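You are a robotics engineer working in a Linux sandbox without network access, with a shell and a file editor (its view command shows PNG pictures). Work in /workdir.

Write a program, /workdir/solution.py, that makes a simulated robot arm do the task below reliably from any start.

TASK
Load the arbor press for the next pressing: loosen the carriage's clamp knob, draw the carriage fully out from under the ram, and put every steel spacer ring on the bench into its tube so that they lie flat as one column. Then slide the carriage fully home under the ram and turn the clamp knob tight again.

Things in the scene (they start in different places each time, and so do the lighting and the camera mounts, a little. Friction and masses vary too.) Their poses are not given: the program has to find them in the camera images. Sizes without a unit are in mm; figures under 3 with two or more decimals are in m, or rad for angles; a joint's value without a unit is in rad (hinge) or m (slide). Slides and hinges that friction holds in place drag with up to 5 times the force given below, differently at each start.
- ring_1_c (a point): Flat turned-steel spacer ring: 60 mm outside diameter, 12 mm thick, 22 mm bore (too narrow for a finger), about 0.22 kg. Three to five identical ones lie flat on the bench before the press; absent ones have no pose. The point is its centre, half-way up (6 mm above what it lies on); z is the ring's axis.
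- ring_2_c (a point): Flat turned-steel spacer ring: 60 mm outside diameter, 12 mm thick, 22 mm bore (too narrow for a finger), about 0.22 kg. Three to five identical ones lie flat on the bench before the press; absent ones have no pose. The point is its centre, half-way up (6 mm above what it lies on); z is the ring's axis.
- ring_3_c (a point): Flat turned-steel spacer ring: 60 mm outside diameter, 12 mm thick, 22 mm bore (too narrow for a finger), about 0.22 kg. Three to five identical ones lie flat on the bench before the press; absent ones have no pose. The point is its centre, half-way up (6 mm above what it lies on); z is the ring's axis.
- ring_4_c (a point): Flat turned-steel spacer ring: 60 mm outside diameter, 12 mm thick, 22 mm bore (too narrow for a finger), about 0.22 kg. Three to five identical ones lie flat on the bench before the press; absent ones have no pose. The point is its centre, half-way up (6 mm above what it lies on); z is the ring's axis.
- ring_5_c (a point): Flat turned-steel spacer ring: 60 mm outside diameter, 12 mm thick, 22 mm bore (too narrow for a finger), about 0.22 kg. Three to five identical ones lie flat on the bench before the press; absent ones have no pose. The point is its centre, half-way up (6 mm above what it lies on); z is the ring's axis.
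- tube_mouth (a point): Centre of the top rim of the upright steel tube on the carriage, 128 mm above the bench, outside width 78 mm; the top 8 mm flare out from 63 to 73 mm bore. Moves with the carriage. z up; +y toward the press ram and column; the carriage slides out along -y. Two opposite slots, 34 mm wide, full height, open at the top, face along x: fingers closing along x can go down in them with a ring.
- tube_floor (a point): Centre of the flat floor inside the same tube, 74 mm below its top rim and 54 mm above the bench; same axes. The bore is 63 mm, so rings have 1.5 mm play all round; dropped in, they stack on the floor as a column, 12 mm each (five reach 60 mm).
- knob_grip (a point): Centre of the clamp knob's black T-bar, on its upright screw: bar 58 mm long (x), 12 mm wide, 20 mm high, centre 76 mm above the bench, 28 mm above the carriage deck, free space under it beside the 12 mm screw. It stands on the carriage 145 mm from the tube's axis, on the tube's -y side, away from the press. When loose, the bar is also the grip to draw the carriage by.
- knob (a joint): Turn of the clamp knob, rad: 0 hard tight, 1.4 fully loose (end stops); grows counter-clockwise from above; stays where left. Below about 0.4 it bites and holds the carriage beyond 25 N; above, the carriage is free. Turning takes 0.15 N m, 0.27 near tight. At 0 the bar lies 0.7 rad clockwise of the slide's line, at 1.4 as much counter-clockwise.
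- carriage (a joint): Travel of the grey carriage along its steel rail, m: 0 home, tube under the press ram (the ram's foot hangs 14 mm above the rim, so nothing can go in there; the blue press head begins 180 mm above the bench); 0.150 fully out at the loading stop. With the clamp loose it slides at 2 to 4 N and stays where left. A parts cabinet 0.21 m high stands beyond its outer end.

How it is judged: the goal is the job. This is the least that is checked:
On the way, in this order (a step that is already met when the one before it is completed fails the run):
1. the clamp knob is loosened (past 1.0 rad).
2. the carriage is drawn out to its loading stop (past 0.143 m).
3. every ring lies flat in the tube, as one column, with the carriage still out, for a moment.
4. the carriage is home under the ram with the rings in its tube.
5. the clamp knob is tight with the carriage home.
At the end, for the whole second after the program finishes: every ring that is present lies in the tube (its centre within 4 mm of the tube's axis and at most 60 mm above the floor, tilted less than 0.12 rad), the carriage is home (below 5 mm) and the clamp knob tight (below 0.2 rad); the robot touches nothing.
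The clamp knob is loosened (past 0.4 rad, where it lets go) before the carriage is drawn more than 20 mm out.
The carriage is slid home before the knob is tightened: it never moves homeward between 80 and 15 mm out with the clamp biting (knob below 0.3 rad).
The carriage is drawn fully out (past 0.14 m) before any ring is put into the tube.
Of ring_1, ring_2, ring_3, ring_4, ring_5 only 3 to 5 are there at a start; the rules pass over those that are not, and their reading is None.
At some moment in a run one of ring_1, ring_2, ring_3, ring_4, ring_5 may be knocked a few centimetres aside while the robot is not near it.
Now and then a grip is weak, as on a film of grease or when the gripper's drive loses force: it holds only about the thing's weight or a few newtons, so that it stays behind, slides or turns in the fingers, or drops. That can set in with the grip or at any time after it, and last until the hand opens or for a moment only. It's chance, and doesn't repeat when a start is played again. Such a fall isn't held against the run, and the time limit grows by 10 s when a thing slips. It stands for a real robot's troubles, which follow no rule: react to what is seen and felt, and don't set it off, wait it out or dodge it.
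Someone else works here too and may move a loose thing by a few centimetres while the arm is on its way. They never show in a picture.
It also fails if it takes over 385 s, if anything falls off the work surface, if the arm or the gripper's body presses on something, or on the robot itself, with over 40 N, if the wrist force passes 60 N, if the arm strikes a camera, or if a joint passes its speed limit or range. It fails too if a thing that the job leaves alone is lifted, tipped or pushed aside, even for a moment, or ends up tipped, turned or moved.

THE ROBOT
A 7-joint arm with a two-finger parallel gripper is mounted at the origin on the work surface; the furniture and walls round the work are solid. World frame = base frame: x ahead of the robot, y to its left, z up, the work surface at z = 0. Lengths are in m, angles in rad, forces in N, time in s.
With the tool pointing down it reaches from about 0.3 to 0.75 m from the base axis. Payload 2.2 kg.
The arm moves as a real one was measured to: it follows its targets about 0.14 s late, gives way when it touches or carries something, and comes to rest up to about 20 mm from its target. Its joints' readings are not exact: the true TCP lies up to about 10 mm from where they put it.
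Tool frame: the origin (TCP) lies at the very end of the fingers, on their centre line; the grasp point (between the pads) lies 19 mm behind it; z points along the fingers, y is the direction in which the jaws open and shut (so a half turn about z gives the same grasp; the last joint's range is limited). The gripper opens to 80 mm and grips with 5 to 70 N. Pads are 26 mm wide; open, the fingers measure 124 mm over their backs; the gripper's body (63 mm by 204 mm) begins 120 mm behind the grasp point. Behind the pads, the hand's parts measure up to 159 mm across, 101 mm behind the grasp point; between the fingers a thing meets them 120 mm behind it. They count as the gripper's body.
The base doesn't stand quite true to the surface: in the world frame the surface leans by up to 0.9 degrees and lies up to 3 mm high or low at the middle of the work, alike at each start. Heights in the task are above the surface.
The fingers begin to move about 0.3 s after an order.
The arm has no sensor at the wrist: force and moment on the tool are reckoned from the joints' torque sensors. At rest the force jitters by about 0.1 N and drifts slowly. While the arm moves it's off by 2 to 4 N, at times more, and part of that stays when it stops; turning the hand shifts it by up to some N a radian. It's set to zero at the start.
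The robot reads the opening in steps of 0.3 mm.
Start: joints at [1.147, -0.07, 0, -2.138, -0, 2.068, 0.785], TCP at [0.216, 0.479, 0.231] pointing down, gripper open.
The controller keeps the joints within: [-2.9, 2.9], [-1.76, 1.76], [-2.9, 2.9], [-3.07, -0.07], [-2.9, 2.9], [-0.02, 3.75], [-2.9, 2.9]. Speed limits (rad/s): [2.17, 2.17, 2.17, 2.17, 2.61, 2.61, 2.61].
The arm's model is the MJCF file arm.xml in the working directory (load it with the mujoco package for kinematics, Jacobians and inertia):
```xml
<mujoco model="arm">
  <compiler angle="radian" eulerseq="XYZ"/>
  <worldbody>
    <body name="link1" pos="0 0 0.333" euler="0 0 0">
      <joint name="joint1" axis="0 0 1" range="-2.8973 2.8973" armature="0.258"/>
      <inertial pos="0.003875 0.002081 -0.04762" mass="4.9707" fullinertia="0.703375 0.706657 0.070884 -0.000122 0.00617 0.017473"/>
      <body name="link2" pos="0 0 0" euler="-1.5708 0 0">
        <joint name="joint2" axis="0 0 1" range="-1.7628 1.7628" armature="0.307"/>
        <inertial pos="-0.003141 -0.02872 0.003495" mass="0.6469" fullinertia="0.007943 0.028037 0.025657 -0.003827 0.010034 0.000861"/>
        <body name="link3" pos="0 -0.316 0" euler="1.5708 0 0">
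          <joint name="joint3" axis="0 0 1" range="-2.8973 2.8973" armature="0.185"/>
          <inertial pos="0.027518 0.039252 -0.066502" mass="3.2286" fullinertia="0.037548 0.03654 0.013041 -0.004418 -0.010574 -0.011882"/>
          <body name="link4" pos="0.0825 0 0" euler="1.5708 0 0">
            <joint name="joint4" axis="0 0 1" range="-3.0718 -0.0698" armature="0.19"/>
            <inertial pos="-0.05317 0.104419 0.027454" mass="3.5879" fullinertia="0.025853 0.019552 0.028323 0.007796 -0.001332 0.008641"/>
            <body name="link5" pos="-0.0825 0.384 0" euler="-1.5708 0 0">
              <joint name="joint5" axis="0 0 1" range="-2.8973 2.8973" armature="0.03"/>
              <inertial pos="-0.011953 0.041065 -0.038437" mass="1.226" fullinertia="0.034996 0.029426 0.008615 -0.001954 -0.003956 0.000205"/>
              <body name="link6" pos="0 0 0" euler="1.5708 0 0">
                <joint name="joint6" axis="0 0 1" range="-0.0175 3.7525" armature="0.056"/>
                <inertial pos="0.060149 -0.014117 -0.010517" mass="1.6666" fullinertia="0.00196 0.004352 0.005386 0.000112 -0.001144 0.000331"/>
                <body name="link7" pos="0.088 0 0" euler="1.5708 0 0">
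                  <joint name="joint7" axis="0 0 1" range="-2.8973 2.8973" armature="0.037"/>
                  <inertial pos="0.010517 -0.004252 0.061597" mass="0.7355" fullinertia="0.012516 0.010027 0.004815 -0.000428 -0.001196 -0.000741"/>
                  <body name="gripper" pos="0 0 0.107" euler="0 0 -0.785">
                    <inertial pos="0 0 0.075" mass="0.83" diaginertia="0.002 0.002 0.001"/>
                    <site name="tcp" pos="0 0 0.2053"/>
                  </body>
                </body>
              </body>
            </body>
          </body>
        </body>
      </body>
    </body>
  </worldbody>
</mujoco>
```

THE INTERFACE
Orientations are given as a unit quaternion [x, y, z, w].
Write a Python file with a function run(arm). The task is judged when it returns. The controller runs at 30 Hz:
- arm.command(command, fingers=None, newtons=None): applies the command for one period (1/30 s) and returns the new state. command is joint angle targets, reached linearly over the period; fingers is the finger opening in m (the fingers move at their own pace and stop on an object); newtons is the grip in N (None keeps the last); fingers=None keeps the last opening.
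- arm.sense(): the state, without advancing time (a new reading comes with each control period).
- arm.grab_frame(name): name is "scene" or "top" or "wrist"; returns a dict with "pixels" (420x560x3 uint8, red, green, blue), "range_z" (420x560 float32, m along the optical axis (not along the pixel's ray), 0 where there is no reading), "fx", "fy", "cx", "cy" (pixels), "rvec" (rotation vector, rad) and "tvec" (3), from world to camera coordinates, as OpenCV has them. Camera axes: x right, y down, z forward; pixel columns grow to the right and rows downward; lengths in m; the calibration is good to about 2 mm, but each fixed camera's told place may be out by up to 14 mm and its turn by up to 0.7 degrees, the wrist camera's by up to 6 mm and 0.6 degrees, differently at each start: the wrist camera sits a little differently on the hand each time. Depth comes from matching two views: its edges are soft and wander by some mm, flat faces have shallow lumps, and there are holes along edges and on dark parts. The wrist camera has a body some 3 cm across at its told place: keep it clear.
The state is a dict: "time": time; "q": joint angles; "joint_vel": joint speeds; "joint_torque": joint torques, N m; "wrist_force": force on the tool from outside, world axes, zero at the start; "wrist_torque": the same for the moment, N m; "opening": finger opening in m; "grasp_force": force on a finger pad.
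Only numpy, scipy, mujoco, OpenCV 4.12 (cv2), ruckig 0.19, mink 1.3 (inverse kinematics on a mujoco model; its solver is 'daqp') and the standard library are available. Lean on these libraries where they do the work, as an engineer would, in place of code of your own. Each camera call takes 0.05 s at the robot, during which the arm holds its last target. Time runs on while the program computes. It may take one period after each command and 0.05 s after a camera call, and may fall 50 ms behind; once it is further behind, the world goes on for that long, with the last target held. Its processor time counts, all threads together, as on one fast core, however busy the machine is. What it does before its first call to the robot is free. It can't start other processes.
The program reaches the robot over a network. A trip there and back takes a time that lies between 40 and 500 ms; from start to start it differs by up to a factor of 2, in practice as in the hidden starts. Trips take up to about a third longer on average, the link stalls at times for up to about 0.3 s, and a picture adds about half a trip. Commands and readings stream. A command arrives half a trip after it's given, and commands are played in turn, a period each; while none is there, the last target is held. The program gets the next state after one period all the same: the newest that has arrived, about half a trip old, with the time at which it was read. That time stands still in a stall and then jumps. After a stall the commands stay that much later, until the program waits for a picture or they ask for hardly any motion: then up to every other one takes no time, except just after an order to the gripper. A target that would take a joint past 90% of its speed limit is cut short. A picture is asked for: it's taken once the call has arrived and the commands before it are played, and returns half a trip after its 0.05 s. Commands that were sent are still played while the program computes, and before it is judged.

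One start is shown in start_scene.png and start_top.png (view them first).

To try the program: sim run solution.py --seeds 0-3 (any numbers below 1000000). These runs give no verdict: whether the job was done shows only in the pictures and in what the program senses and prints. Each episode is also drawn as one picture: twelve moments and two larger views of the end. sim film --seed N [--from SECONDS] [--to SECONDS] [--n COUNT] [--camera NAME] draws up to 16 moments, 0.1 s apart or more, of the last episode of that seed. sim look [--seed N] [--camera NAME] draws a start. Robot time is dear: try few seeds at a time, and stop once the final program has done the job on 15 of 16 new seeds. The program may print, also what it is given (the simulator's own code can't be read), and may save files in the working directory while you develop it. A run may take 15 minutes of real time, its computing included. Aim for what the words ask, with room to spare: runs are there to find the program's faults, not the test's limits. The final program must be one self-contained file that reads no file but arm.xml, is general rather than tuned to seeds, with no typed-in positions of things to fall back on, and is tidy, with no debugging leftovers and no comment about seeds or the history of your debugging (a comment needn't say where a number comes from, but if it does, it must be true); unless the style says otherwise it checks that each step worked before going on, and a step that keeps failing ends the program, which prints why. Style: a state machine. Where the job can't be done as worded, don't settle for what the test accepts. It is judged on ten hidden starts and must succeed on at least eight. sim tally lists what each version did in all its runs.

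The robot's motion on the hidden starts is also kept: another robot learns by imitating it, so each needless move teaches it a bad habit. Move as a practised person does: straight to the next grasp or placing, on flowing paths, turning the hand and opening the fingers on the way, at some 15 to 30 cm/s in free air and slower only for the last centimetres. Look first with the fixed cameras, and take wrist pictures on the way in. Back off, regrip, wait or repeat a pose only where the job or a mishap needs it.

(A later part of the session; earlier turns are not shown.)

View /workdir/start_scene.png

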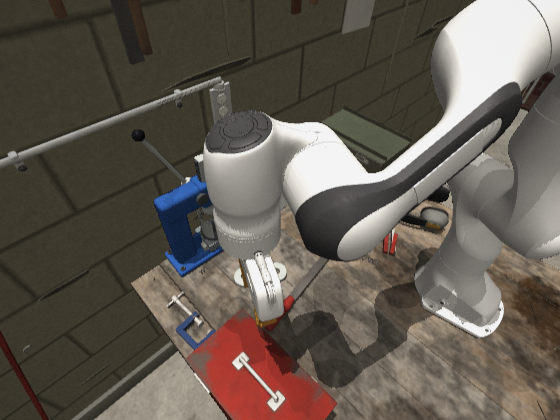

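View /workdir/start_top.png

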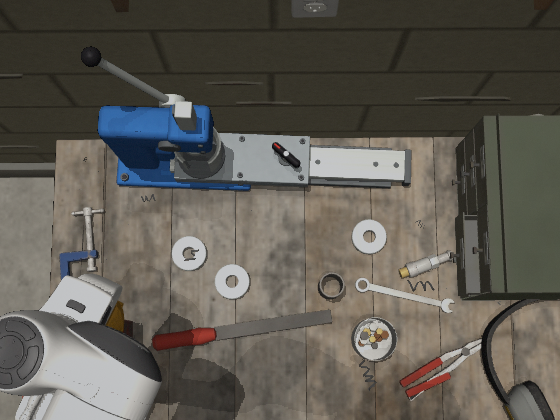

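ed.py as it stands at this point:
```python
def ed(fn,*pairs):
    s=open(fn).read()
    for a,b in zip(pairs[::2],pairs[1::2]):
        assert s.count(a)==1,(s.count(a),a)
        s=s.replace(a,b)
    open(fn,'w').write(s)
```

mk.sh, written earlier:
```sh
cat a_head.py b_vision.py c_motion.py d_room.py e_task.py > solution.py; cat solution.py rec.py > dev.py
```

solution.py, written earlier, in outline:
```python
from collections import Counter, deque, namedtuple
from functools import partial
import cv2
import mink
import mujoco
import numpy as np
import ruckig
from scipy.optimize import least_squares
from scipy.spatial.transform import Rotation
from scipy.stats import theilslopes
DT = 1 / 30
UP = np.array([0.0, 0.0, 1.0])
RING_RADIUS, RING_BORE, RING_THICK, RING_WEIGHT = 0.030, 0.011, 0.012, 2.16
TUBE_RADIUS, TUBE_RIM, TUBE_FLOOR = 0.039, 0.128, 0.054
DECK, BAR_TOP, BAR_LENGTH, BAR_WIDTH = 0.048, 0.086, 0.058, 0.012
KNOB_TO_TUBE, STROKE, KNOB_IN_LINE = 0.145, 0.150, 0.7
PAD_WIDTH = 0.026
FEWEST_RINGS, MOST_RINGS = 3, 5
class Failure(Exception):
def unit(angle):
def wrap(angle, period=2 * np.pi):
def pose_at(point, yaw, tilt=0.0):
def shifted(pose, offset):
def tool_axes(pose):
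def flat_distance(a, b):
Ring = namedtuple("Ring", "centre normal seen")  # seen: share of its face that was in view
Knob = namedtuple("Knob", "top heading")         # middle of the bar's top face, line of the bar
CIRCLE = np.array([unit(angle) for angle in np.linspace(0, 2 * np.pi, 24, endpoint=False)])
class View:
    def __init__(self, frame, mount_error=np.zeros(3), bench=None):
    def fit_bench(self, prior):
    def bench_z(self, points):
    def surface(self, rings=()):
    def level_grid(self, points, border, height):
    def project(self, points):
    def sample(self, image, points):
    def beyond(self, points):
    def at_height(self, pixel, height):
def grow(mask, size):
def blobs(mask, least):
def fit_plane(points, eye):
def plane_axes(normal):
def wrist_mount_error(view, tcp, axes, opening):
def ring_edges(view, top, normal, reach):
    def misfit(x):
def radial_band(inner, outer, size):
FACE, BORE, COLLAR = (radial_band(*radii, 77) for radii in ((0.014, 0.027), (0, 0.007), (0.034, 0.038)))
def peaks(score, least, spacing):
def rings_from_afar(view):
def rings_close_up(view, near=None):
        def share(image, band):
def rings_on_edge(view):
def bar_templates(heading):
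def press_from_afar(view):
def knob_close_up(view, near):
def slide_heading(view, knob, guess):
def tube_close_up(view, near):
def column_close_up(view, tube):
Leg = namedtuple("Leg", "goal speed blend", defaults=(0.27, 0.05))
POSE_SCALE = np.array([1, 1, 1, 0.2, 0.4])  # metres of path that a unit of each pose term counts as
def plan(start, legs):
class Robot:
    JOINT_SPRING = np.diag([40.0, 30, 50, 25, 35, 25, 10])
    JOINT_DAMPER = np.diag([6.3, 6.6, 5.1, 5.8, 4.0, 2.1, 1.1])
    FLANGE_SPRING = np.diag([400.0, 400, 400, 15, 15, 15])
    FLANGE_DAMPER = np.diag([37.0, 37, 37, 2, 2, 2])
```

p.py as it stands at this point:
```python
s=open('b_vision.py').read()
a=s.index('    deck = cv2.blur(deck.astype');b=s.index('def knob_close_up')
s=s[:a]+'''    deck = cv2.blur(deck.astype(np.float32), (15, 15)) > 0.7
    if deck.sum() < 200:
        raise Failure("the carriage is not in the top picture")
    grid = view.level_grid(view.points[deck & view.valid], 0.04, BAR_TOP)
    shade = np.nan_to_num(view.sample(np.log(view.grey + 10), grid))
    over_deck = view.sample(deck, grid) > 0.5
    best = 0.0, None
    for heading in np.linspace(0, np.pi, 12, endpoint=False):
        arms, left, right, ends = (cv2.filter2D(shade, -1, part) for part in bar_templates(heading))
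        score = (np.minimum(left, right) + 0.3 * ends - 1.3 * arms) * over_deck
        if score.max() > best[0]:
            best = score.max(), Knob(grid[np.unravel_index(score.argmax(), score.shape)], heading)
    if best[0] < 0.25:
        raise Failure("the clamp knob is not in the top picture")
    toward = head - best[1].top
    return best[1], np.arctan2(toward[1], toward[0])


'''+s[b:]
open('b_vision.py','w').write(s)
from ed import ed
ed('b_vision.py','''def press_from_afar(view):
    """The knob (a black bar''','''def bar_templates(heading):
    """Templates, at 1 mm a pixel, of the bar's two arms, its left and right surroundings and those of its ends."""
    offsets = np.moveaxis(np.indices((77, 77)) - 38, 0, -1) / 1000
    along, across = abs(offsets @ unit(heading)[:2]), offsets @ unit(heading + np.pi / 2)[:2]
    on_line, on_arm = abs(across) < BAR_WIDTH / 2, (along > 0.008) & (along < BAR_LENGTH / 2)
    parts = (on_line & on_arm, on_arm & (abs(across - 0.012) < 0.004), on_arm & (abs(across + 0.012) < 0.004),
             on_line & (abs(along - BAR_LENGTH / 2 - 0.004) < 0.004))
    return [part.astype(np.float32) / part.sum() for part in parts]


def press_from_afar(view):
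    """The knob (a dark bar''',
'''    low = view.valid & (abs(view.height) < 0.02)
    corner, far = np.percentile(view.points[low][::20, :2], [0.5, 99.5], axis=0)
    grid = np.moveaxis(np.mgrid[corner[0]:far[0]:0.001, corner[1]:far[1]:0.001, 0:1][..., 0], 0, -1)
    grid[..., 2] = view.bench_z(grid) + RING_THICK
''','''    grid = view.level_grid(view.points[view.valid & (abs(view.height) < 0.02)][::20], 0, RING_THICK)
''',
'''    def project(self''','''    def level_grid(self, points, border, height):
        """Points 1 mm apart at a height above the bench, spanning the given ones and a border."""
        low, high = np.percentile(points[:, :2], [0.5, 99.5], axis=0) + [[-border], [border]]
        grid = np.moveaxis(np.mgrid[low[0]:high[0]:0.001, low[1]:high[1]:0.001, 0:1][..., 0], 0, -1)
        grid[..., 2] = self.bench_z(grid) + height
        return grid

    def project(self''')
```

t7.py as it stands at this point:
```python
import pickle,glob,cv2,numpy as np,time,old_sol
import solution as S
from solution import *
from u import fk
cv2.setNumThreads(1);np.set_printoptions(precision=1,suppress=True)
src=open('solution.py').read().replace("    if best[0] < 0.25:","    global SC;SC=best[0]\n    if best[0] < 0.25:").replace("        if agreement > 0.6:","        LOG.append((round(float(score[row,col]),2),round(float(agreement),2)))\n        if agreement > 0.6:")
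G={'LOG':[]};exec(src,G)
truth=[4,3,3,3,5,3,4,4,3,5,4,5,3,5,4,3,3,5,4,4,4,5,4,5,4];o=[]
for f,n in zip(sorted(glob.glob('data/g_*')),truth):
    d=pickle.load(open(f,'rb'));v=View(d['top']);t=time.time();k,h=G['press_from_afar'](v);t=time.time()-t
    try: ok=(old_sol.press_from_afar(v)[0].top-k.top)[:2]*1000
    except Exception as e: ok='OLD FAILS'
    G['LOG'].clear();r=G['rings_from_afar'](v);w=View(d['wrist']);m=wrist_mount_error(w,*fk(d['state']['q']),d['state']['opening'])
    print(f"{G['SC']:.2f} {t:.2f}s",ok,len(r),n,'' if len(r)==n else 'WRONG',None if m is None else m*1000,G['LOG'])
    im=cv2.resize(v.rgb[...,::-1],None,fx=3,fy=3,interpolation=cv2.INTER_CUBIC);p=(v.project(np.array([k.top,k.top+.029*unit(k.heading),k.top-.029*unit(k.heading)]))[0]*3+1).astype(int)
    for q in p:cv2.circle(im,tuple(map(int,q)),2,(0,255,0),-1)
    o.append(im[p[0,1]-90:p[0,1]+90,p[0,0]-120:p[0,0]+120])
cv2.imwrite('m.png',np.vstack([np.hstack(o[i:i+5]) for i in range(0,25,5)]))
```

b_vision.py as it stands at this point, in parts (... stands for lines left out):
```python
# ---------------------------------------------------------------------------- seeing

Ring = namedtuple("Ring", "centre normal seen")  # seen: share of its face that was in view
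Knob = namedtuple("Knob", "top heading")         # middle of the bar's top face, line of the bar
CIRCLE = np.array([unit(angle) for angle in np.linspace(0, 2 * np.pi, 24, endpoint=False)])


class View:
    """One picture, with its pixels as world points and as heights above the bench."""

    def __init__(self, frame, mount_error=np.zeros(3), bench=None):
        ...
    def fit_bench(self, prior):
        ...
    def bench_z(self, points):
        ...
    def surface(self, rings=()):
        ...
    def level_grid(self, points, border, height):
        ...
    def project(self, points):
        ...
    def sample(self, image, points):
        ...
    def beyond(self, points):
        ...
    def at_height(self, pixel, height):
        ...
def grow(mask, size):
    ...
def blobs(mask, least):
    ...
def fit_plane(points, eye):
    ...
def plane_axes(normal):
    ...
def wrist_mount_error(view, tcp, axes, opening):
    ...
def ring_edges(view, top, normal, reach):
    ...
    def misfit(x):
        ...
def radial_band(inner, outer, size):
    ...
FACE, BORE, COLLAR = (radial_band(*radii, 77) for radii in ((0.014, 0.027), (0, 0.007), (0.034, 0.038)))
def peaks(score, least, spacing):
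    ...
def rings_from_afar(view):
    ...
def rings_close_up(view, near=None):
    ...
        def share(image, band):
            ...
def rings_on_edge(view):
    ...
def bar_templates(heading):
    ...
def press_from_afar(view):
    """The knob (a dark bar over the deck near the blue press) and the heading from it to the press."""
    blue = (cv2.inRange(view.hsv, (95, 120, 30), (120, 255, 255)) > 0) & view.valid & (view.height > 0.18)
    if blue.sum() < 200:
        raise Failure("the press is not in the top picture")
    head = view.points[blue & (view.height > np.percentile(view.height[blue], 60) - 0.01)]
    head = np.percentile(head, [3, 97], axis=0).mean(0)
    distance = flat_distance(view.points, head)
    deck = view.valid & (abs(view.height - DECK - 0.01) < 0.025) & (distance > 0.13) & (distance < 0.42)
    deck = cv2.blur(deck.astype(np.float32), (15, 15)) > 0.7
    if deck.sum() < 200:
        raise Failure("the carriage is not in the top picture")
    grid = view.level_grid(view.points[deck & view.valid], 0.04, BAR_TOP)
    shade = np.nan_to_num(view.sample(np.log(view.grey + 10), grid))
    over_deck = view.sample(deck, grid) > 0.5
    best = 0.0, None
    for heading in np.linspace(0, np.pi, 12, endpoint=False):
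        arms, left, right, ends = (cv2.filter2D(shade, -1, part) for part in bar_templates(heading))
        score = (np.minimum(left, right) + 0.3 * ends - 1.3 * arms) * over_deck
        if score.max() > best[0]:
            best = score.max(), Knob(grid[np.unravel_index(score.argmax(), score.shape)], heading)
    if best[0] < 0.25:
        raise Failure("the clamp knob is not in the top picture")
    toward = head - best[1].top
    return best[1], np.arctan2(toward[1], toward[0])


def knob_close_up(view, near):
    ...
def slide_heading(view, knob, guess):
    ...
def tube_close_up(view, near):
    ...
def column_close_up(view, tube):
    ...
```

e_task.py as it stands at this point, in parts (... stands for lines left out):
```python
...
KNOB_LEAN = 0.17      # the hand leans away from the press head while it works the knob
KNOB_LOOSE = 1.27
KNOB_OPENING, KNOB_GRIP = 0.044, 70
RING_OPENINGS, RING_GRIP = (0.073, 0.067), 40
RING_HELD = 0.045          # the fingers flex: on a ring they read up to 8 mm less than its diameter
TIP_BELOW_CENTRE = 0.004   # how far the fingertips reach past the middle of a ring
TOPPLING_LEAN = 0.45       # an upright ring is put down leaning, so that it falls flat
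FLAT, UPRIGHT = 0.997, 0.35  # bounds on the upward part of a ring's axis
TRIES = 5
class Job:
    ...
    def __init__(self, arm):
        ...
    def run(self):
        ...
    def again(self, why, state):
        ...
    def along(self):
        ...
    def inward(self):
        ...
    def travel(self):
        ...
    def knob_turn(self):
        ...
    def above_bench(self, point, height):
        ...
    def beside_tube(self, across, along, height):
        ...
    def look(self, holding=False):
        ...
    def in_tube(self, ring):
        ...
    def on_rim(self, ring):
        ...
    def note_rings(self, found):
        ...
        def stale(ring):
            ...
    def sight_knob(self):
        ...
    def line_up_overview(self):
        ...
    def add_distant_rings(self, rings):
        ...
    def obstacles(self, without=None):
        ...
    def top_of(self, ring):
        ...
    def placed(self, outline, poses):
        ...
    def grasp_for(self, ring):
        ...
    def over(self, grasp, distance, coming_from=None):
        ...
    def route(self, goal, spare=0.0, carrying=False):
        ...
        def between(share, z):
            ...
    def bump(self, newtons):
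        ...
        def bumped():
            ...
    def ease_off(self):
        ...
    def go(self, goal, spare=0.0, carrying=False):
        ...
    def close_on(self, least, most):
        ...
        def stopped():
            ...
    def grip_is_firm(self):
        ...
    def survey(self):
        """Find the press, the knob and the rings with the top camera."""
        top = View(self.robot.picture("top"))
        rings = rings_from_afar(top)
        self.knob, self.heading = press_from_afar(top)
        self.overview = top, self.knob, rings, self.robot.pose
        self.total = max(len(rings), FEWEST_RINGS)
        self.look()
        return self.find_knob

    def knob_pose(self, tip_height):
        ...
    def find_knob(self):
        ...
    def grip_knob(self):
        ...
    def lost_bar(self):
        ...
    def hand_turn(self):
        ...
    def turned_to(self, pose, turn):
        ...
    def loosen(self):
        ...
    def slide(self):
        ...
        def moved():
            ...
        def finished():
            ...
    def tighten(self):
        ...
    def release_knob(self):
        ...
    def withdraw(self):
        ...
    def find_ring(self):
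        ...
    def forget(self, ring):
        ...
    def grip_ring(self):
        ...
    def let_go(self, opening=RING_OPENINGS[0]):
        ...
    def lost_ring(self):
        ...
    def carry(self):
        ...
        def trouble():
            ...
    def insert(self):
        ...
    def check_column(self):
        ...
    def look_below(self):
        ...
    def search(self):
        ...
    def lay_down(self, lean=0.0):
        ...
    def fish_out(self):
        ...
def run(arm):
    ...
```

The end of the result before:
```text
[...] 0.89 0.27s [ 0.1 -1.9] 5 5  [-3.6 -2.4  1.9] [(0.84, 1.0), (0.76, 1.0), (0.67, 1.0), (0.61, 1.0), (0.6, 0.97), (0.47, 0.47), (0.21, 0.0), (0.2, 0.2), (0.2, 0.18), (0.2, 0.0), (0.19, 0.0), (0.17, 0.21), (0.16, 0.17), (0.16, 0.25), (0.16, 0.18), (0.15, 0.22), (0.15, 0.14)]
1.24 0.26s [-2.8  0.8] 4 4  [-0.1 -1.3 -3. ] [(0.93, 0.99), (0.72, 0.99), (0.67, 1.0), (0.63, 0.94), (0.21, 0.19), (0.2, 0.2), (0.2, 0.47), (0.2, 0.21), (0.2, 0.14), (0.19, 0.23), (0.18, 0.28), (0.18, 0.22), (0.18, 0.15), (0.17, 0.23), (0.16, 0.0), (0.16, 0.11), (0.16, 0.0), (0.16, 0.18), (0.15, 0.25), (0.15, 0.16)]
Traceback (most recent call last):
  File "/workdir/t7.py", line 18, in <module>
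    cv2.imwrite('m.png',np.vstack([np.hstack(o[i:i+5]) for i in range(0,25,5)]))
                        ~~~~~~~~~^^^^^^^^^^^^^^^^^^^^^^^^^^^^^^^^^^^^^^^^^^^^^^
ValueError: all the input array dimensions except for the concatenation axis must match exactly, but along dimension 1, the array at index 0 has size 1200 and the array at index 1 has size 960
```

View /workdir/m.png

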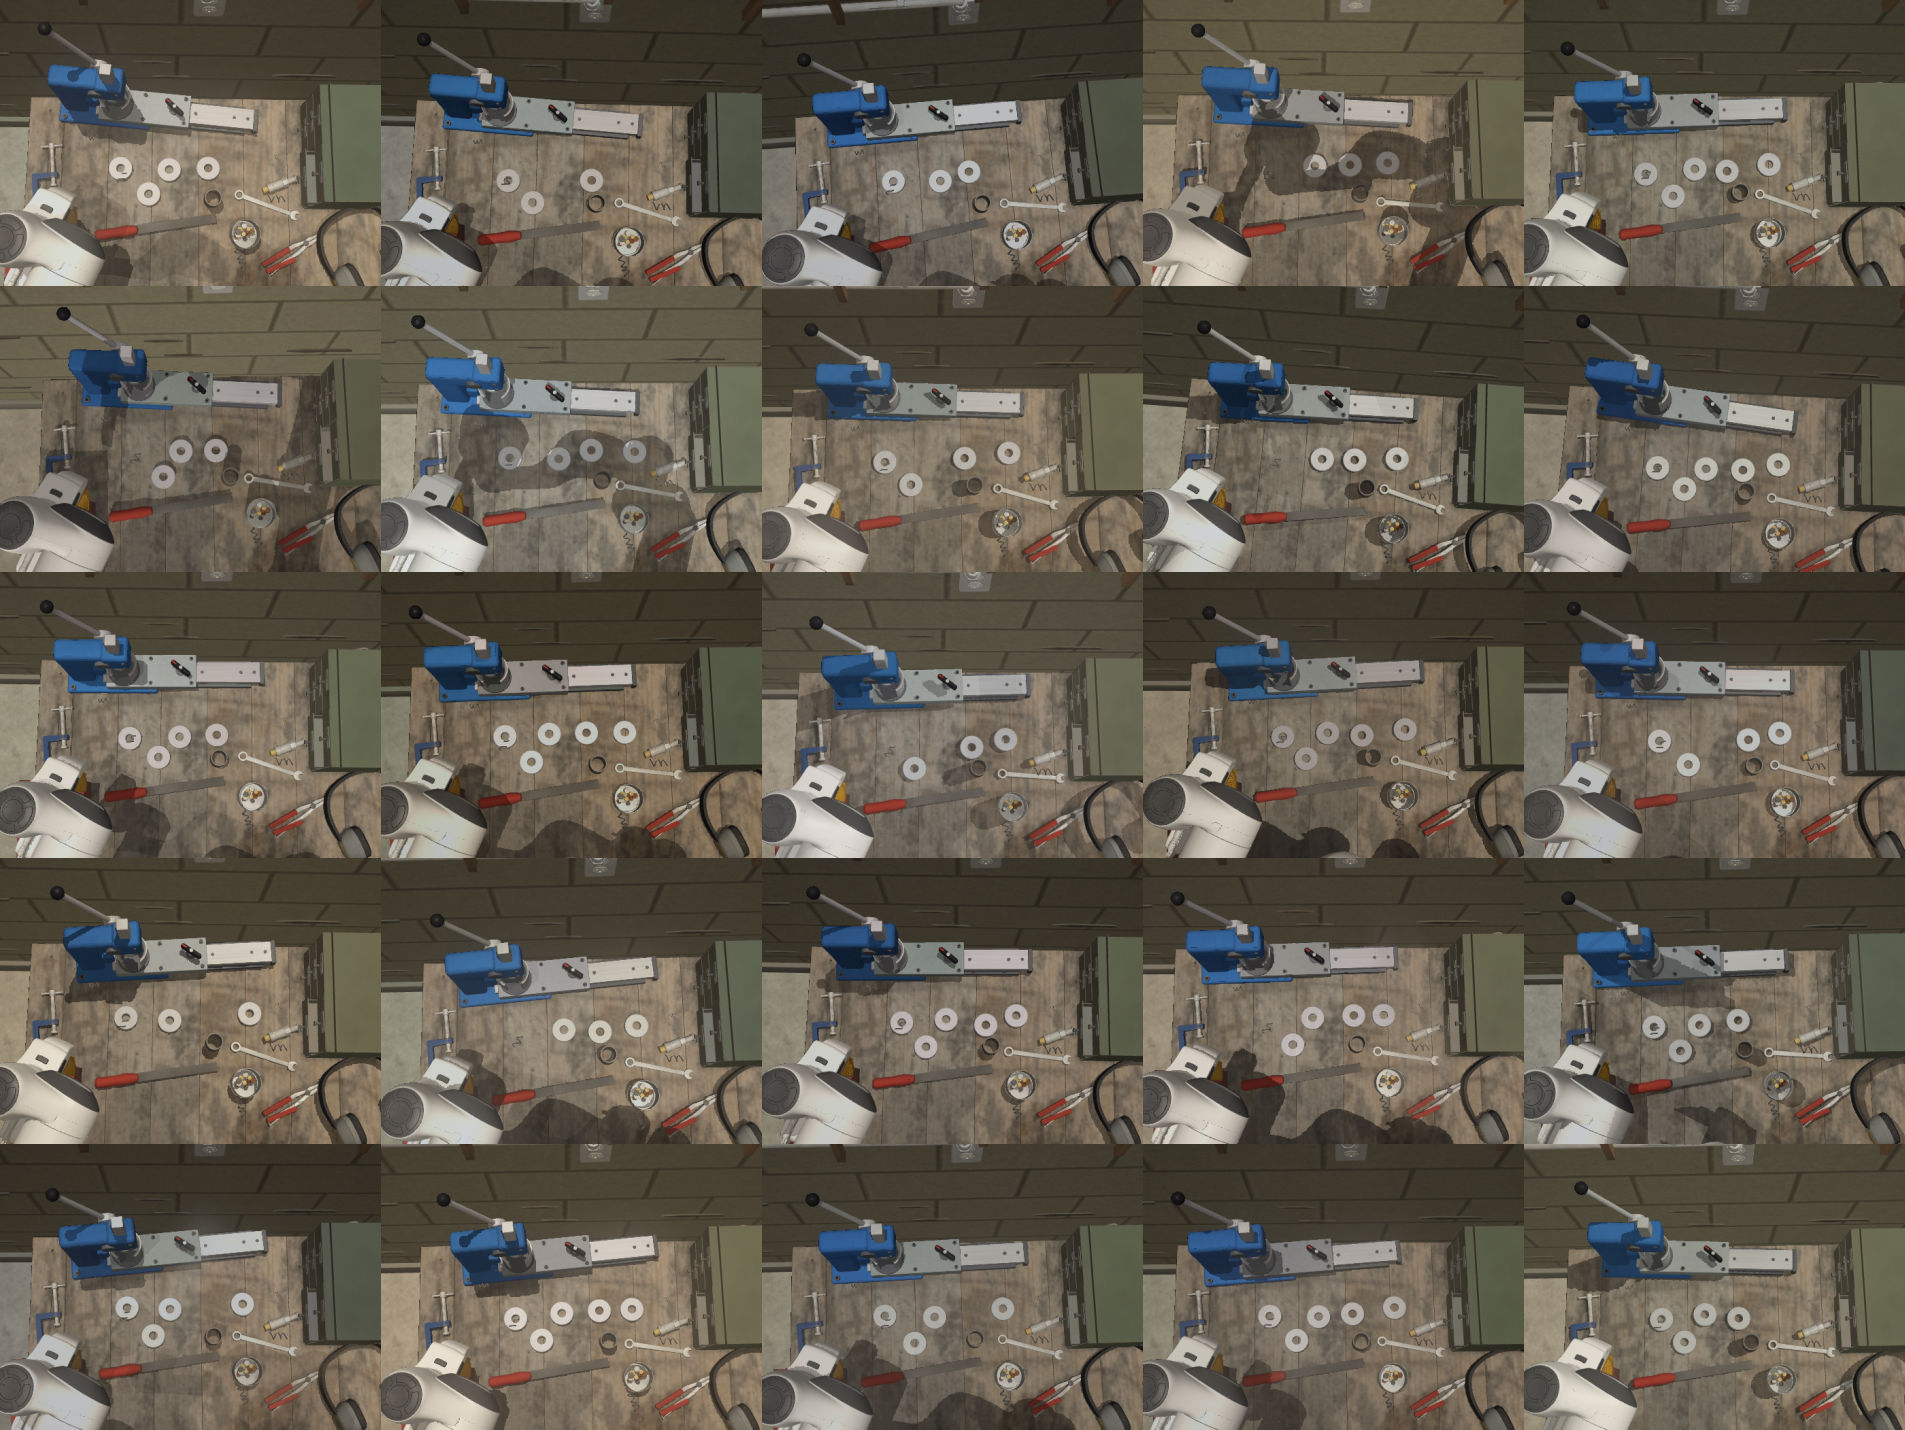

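```bash
cd /workdir && cat > p.py <<'EOF'
from ed import ed
ed('b_vision.py','if agreement > 0.6:','if agreement > 0.7:',
'''    deck = cv2.blur(deck.astype(np.float32), (15, 15)) > 0.7
    if deck.sum() < 200:
''','''    deck = max(blobs(cv2.blur(deck.astype(np.float32), (15, 15)) > 0.7, 200), key=np.sum, default=None)
    if deck is None:
''',
'np.log(view.grey + 10), grid))\n    over_deck','np.log(view.rgb.min(2) + np.float32(10)), grid))\n    over_deck',
'''        arms, left, right, ends = (cv2.filter2D(shade, -1, part) for part in bar_templates(heading))
        score = (np.minimum(left, right) + 0.3 * ends - 1.3 * arms) * over_deck
''','''        score = cv2.filter2D(shade, -1, bar_template(heading)) * over_deck
''','np.pi, 12, endpoint','np.pi, 24, endpoint')
s=open('b_vision.py').read()
a=s.index('def bar_templates');b=s.index('def press_from_afar')
s=s[:a]+'''def bar_template(heading):
    """Template, at 1 mm a pixel, of the bar: two arms darker than the screw's end and their surroundings."""
    offsets = np.moveaxis(np.indices((77, 77)) - 38, 0, -1) / 1000
    along, across = abs(offsets @ unit(heading)[:2]), abs(offsets @ unit(heading + np.pi / 2)[:2])
    outside = np.maximum(along - BAR_LENGTH / 2, across - BAR_WIDTH / 2)
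    parts = ((-1, (outside < 0) & (along > 0.008)), (0.3, np.hypot(along, across) < 0.004),
             (0.7, (outside > 0.001) & (outside < 0.009)))
    return sum(weight * part / part.sum() for weight, part in parts).astype(np.float32)


'''+s[b:]
open('b_vision.py','w').write(s)
EOF
python p.py; sh mk.sh; sed -i "s/,G\['LOG'\])/)/; s/o.append(im\[.*/o.append(cv2.getRectSubPix(im,(240,180),tuple(map(float,p[0]))))/" t7.py; python t7.py
```

View /workdir/m.png

```text
0.72 0.06s OLD FAILS 4 4  [ 0.8 -2.6 -0.5]
1.24 0.07s [-1.3 -0.2] 3 3  [ 2.3  2.8 -1.5]
1.26 0.06s [-1.4 -0.6] 3 3  [ 1.3  0.9 -2.3]
0.51 0.05s [23.1 23.1] 3 3  [-0.3  1.  -5.7]
1.15 0.05s [-3.2  1. ] 5 5  [ 3.  -2.9 -4.2]
1.11 0.05s [-1.5 -0.6] 3 3  [3.5 4.9 2.7]
1.06 0.05s [-1.2 -0.8] 4 4  [ 2.2  0.7 -2. ]
0.80 0.06s [-1.6 -0.7] 4 4  [ 0.9  3.8 -1. ]
1.24 0.05s [-3.4  0.6] 3 3  [4.2 6.  1.6]
0.83 0.05s [-3.1  1. ] 5 5  [1.7 0.4 2.4]
1.17 0.05s [-0.7 -0.8] 4 4  [-2.4  2.5  4. ]
1.17 0.06s [-2.8  0.4] 5 5  [-2.8 -1.7 -1.1]
1.16 0.07s [-0.3  0.5] 3 3  [1.3 3.3 0.6]
0.69 0.05s [-4.5  0.3] 5 5  [ 3.9 -5.4 -0.9]
0.84 0.05s [-1.7 -0.6] 4 4  [-0.3 -0.4  0.7]
1.05 0.06s [-3.4  0.8] 3 3  [ 0.6  2.5 -1.6]
0.79 0.06s [-1.8 -1.4] 3 3  [-1.1  2.9 -0.4]
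1.15 0.05s [-3.8 -0.2] 5 5  [-2.3  4.9 -2.6]
1.06 0.05s [-2.4 -1.1] 4 4  [-1.6 -0.6 -1.8]
1.18 0.05s [-3.5 -2.2] 4 4  [-2.6  2.2 -1.5]
0.66 0.06s [ 5.7 13.1] 4 4  [-0.5  0.9  2.5]
0.71 0.05s [-4.9 -1.3] 5 5  [ 4.8  2.9 -1.2]
0.93 0.05s [-0.9 -0.5] 4 4  [1.5 3.3 1.1]
0.75 0.06s [-1.8 -0.9] 5 5  [-3.6 -2.4  1.9]
1.07 0.05s [-4.7 -0.3] 4 4  [-0.1 -1.3 -3. ]
```

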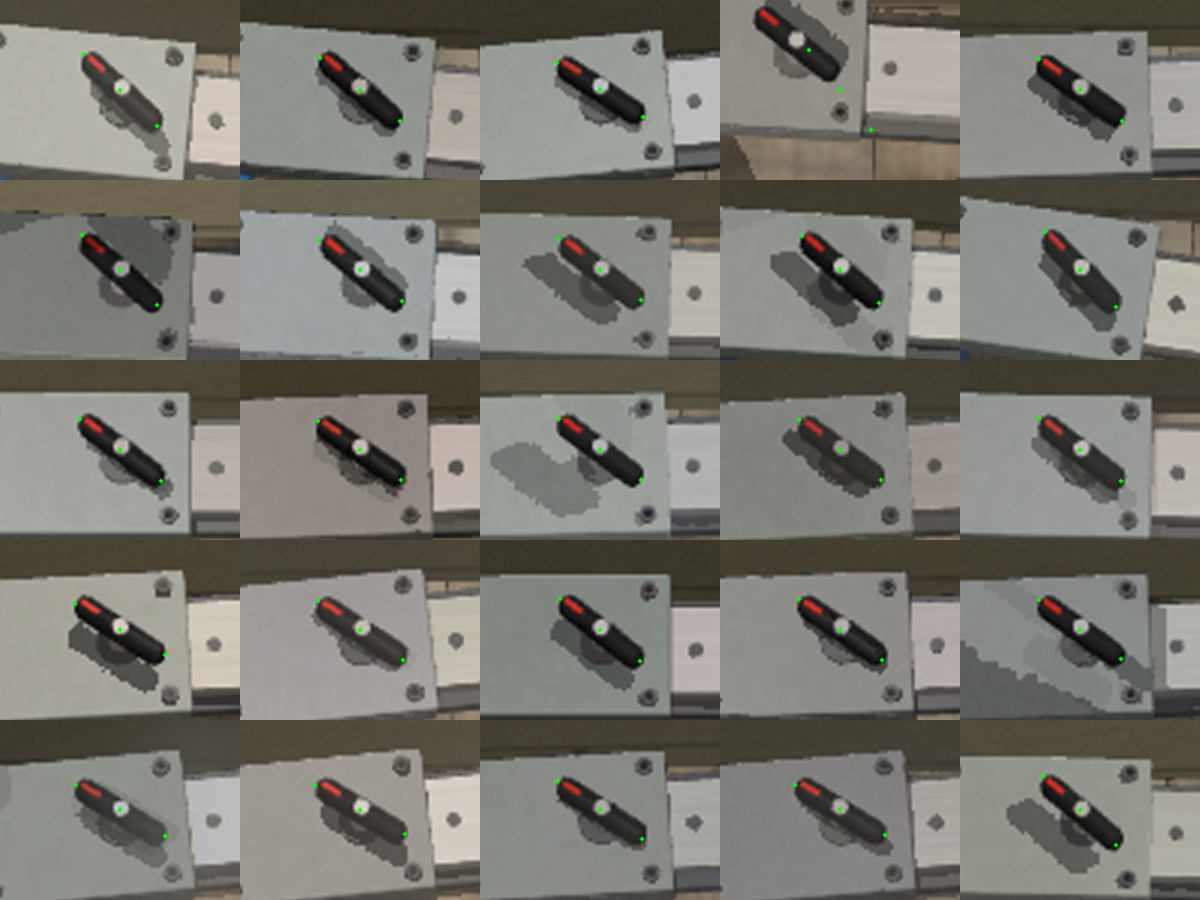

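```bash
cd /workdir && cat > p.py <<'EOF'
from ed import ed
ed('b_vision.py','''    deck = view.valid & (abs(view.height - DECK - 0.01) < 0.025) & (distance > 0.13) & (distance < 0.42)
''','''    deck = view.valid & (view.height > DECK - 0.015) & (view.height < BAR_TOP + 0.02) & (distance > 0.13)
    deck = cv2.morphologyEx((deck & (distance < 0.42)).astype(np.float32), cv2.MORPH_CLOSE, np.ones((15, 15)))
''','cv2.blur(deck.astype(np.float32), (15, 15)) > 0.7, 200)','cv2.blur(deck, (21, 21)) > 0.85, 200)')
EOF
python p.py; sh mk.sh; python t7.py; cat > t8.py <<'EOF'
import pickle,glob,numpy as np,old_sol
from solution import *
np.set_printoptions(precision=1,suppress=True)
for f in sorted(glob.glob('data/r_*')):
    d=pickle.load(open(f,'rb'));v=View(d['fr'][0][0]);print((press_from_afar(v)[0].top-old_sol.press_from_afar(v)[0].top)[:2]*1000,len(rings_from_afar(v))-len(old_sol.rings_from_afar(v)),end=' | ')
EOF
python t8.py
```

View /workdir/m.png

```text
0.72 0.06s OLD FAILS 4 4  [ 0.8 -2.6 -0.5]
1.24 0.06s [-1.8 -1. ] 3 3  [ 2.3  2.8 -1.5]
1.26 0.06s [-1.5 -0.7] 3 3  [ 1.3  0.9 -2.3]
1.04 0.06s [-3.7 -1.5] 3 3  [-0.3  1.  -5.7]
1.15 0.05s [-3.4  0.4] 5 5  [ 3.  -2.9 -4.2]
1.12 0.05s [-1.4 -0.8] 3 3  [3.5 4.9 2.7]
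1.07 0.06s [-0.8 -0.6] 4 4  [ 2.2  0.7 -2. ]
0.81 0.05s [-1.6 -0.3] 4 4  [ 0.9  3.8 -1. ]
1.24 0.05s [-3.5  0.7] 3 3  [4.2 6.  1.6]
0.83 0.06s [-3.2  1.2] 5 5  [1.7 0.4 2.4]
1.18 0.05s [-1.2 -0.8] 4 4  [-2.4  2.5  4. ]
1.16 0.06s [-3.1  0.8] 5 5  [-2.8 -1.7 -1.1]
1.17 0.06s [-0.4 -0. ] 3 3  [1.3 3.3 0.6]
0.69 0.05s [-4.2  0.2] 5 5  [ 3.9 -5.4 -0.9]
0.85 0.05s [-1.4 -0.5] 4 4  [-0.3 -0.4  0.7]
1.05 0.06s [-3.7  0.7] 3 3  [ 0.6  2.5 -1.6]
0.79 0.06s [-1.5 -0.5] 3 3  [-1.1  2.9 -0.4]
1.14 0.05s [-4.1 -0.6] 5 5  [-2.3  4.9 -2.6]
1.06 0.05s [-2.8 -1.1] 4 4  [-1.6 -0.6 -1.8]
1.18 0.05s [-3.5 -2.6] 4 4  [-2.6  2.2 -1.5]
0.65 0.06s [ 6.  13.4] 4 4  [-0.5  0.9  2.5]
0.71 0.07s [-4.9 -1. ] 5 5  [ 4.8  2.9 -1.2]
0.92 0.06s [-1.5 -0.6] 4 4  [1.5 3.3 1.1]
0.75 0.06s [-1.9 -1.1] 5 5  [-3.6 -2.4  1.9]
1.07 0.05s [-4.7  0.5] 4 4  [-0.1 -1.3 -3. ]
[ 2.9 -0.2] 0 | [ 2.9 -0.2] 0 | [1.8 0.6] 0 | [ 1.5 -0. ] 0 | [0.7 0.5] 0 | [1.7 0.2] 0 | [1.  0.4] 0 | [2.2 0.8] 0 | [2.1 0.5] 0 | [1.6 0.1] 0 | [ 3.1 -0.5] 0 | [1.4 0.2] 0 | [0.9 0.8] 0 | [1.4 0.2] 0 | [0.9 0.8] 0 | [0.9 0.8] 0 | [1.5 1.2] 0 | [ 0.8 -0.3] 0 | [1.4 0.4] 0 | [2.3 0.9] 0 | [1.4 0.4] 0 | [1.7 0.4] 0 | [1.4 0.4] 0 | [1.8 0.2] 0 |
```

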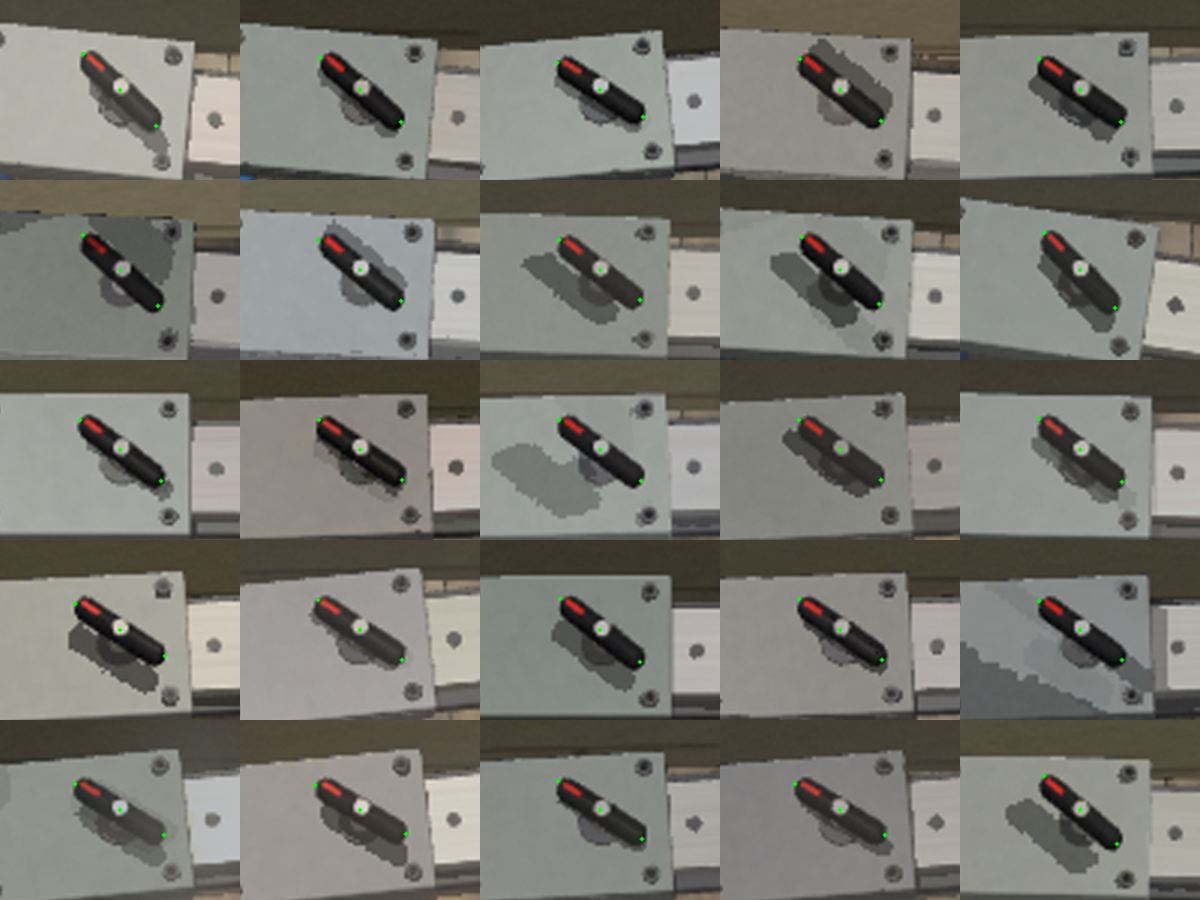

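```bash
cd /workdir && cat > p.py <<'EOF'
from ed import ed
ed('e_task.py','''        rings = rings_from_afar(top)
        self.knob, self.heading = press_from_afar(top)
''','''        try:
            self.knob, self.heading = press_from_afar(top)
        except Failure as why:
            return self.again(str(why), self.survey)
        rings = rings_from_afar(top)
''')
EOF
python p.py; sh mk.sh; sim run dev.py --seeds 100,205,212 2>&1 | grep -v '^ *\['
```

```text
seed 100: ran (59.91 s, 1.32 s of it while the program computed)
  peaks (forces smoothed over 0.04 s; joint_speed as a share of its limit): {'wrist_N': 15.83, 'joint_speed': 0.56}; upsets: ['ring_5 knocked at 8.1 s']
  printed:
    10.4 s: carriage at 150.7 mm, knob at 1.27 rad
    18.8 s: ring 1 placed
    23.4 s: a ring slipped out of the fingers
    30.7 s: ring 2 placed
    39.2 s: ring 3 placed
    47.7 s: ring 4 placed
    57.0 s: carriage at 0.2 mm, knob at 0.01 rad
    done: 4 rings in the tube, carriage home, knob tight
    survey@0.0 find_knob@1.1 grip_knob@3.8 loosen@5.9 slide@7.3 release_knob@9.1 find_ring@10.4 grip_ring@12.6 carry@14.2 insert@16.7 find_ring@18.8 grip_ring@21.2 carry@22.8 look_below@23.4 grip_ring@25.0 carry@26.6 insert@28.8 find_ring@30.7 grip_ring@33.1 carry@34.7 insert@37.0 find_ring@39.2 grip_ring@41.9 carry@43.5 insert@45.9 find_ring@47.7 check_column@47.7 grip_knob@49.4 slide@51.9 tighten@53.9 release_knob@55.6 withdraw@57.0
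    total 4 mount [[ 0.8046 -2.5702 -0.1116]
    /workdir/data/r_1799222368571965406.pkl
seed 205: ran (45.93 s, 1.07 s of it while the program computed)
  peaks (forces smoothed over 0.04 s; joint_speed as a share of its limit): {'wrist_N': 18.24, 'joint_speed': 0.56}; upsets: ['ring_1 was moved 21 mm at 2.4 s', 'ring_1 knocked at 15.0 s']
  printed:
    9.8 s: carriage at 150.6 mm, knob at 1.26 rad
    17.6 s: ring 1 placed
    19.8 s: a ring has moved and a finger hides its surroundings
    26.8 s: ring 2 placed
    34.5 s: ring 3 placed
    43.2 s: carriage at 0.4 mm, knob at 0.00 rad
    done: 3 rings in the tube, carriage home, knob tight
    survey@0.0 find_knob@0.9 grip_knob@3.7 loosen@5.5 slide@7.0 release_knob@8.8 find_ring@9.8 grip_ring@12.0 carry@13.5 insert@15.7 find_ring@17.6 find_ring@19.8 grip_ring@21.2 carry@22.6 insert@25.1 find_ring@26.8 grip_ring@29.1 carry@30.6 insert@32.8 find_ring@34.5 check_column@34.5 grip_knob@36.1 slide@38.6 tighten@40.4 release_knob@42.1 withdraw@43.2
    total 3 mount [[3.4753 4.8663 2.5097]
    /workdir/data/r_1799222347999417071.pkl
seed 212: ran (63.07 s, 1.38 s of it while the program computed)
  peaks (forces smoothed over 0.04 s; joint_speed as a share of its limit): {'wrist_N': 23.36, 'joint_speed': 0.53}
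  printed:
    10.6 s: carriage at 149.9 mm, knob at 1.27 rad
    18.9 s: ring 1 placed
    26.9 s: ring 2 placed
    35.0 s: ring 3 placed
    43.2 s: ring 4 placed
    51.2 s: ring 5 placed
    60.2 s: carriage at -0.1 mm, knob at 0.01 rad
    done: 5 rings in the tube, carriage home, knob tight
    survey@0.0 find_knob@1.1 grip_knob@3.8 loosen@5.9 slide@7.3 release_knob@9.4 find_ring@10.6 grip_ring@12.7 carry@14.3 insert@16.8 find_ring@18.9 grip_ring@21.2 carry@22.8 insert@24.9 find_ring@26.9 grip_ring@29.3 carry@30.8 insert@33.1 find_ring@35.0 grip_ring@37.5 carry@39.0 insert@41.4 find_ring@43.2 grip_ring@45.7 carry@47.2 insert@49.5 find_ring@51.2 check_column@51.2 grip_knob@52.8 slide@55.1 tighten@57.2 release_knob@59.0 withdraw@60.2
    total 5 mount [[ 3.9749 -5.383  -0.8252]
    /workdir/data/r_1799222363911879163.pkl
seed 100 drawn, picture: /workdir/pics/film_62_100.png
seed 205 drawn, picture: /workdir/pics/film_62_205.png
seed 212 drawn, picture: /workdir/pics/film_62_212.png
3 run
```

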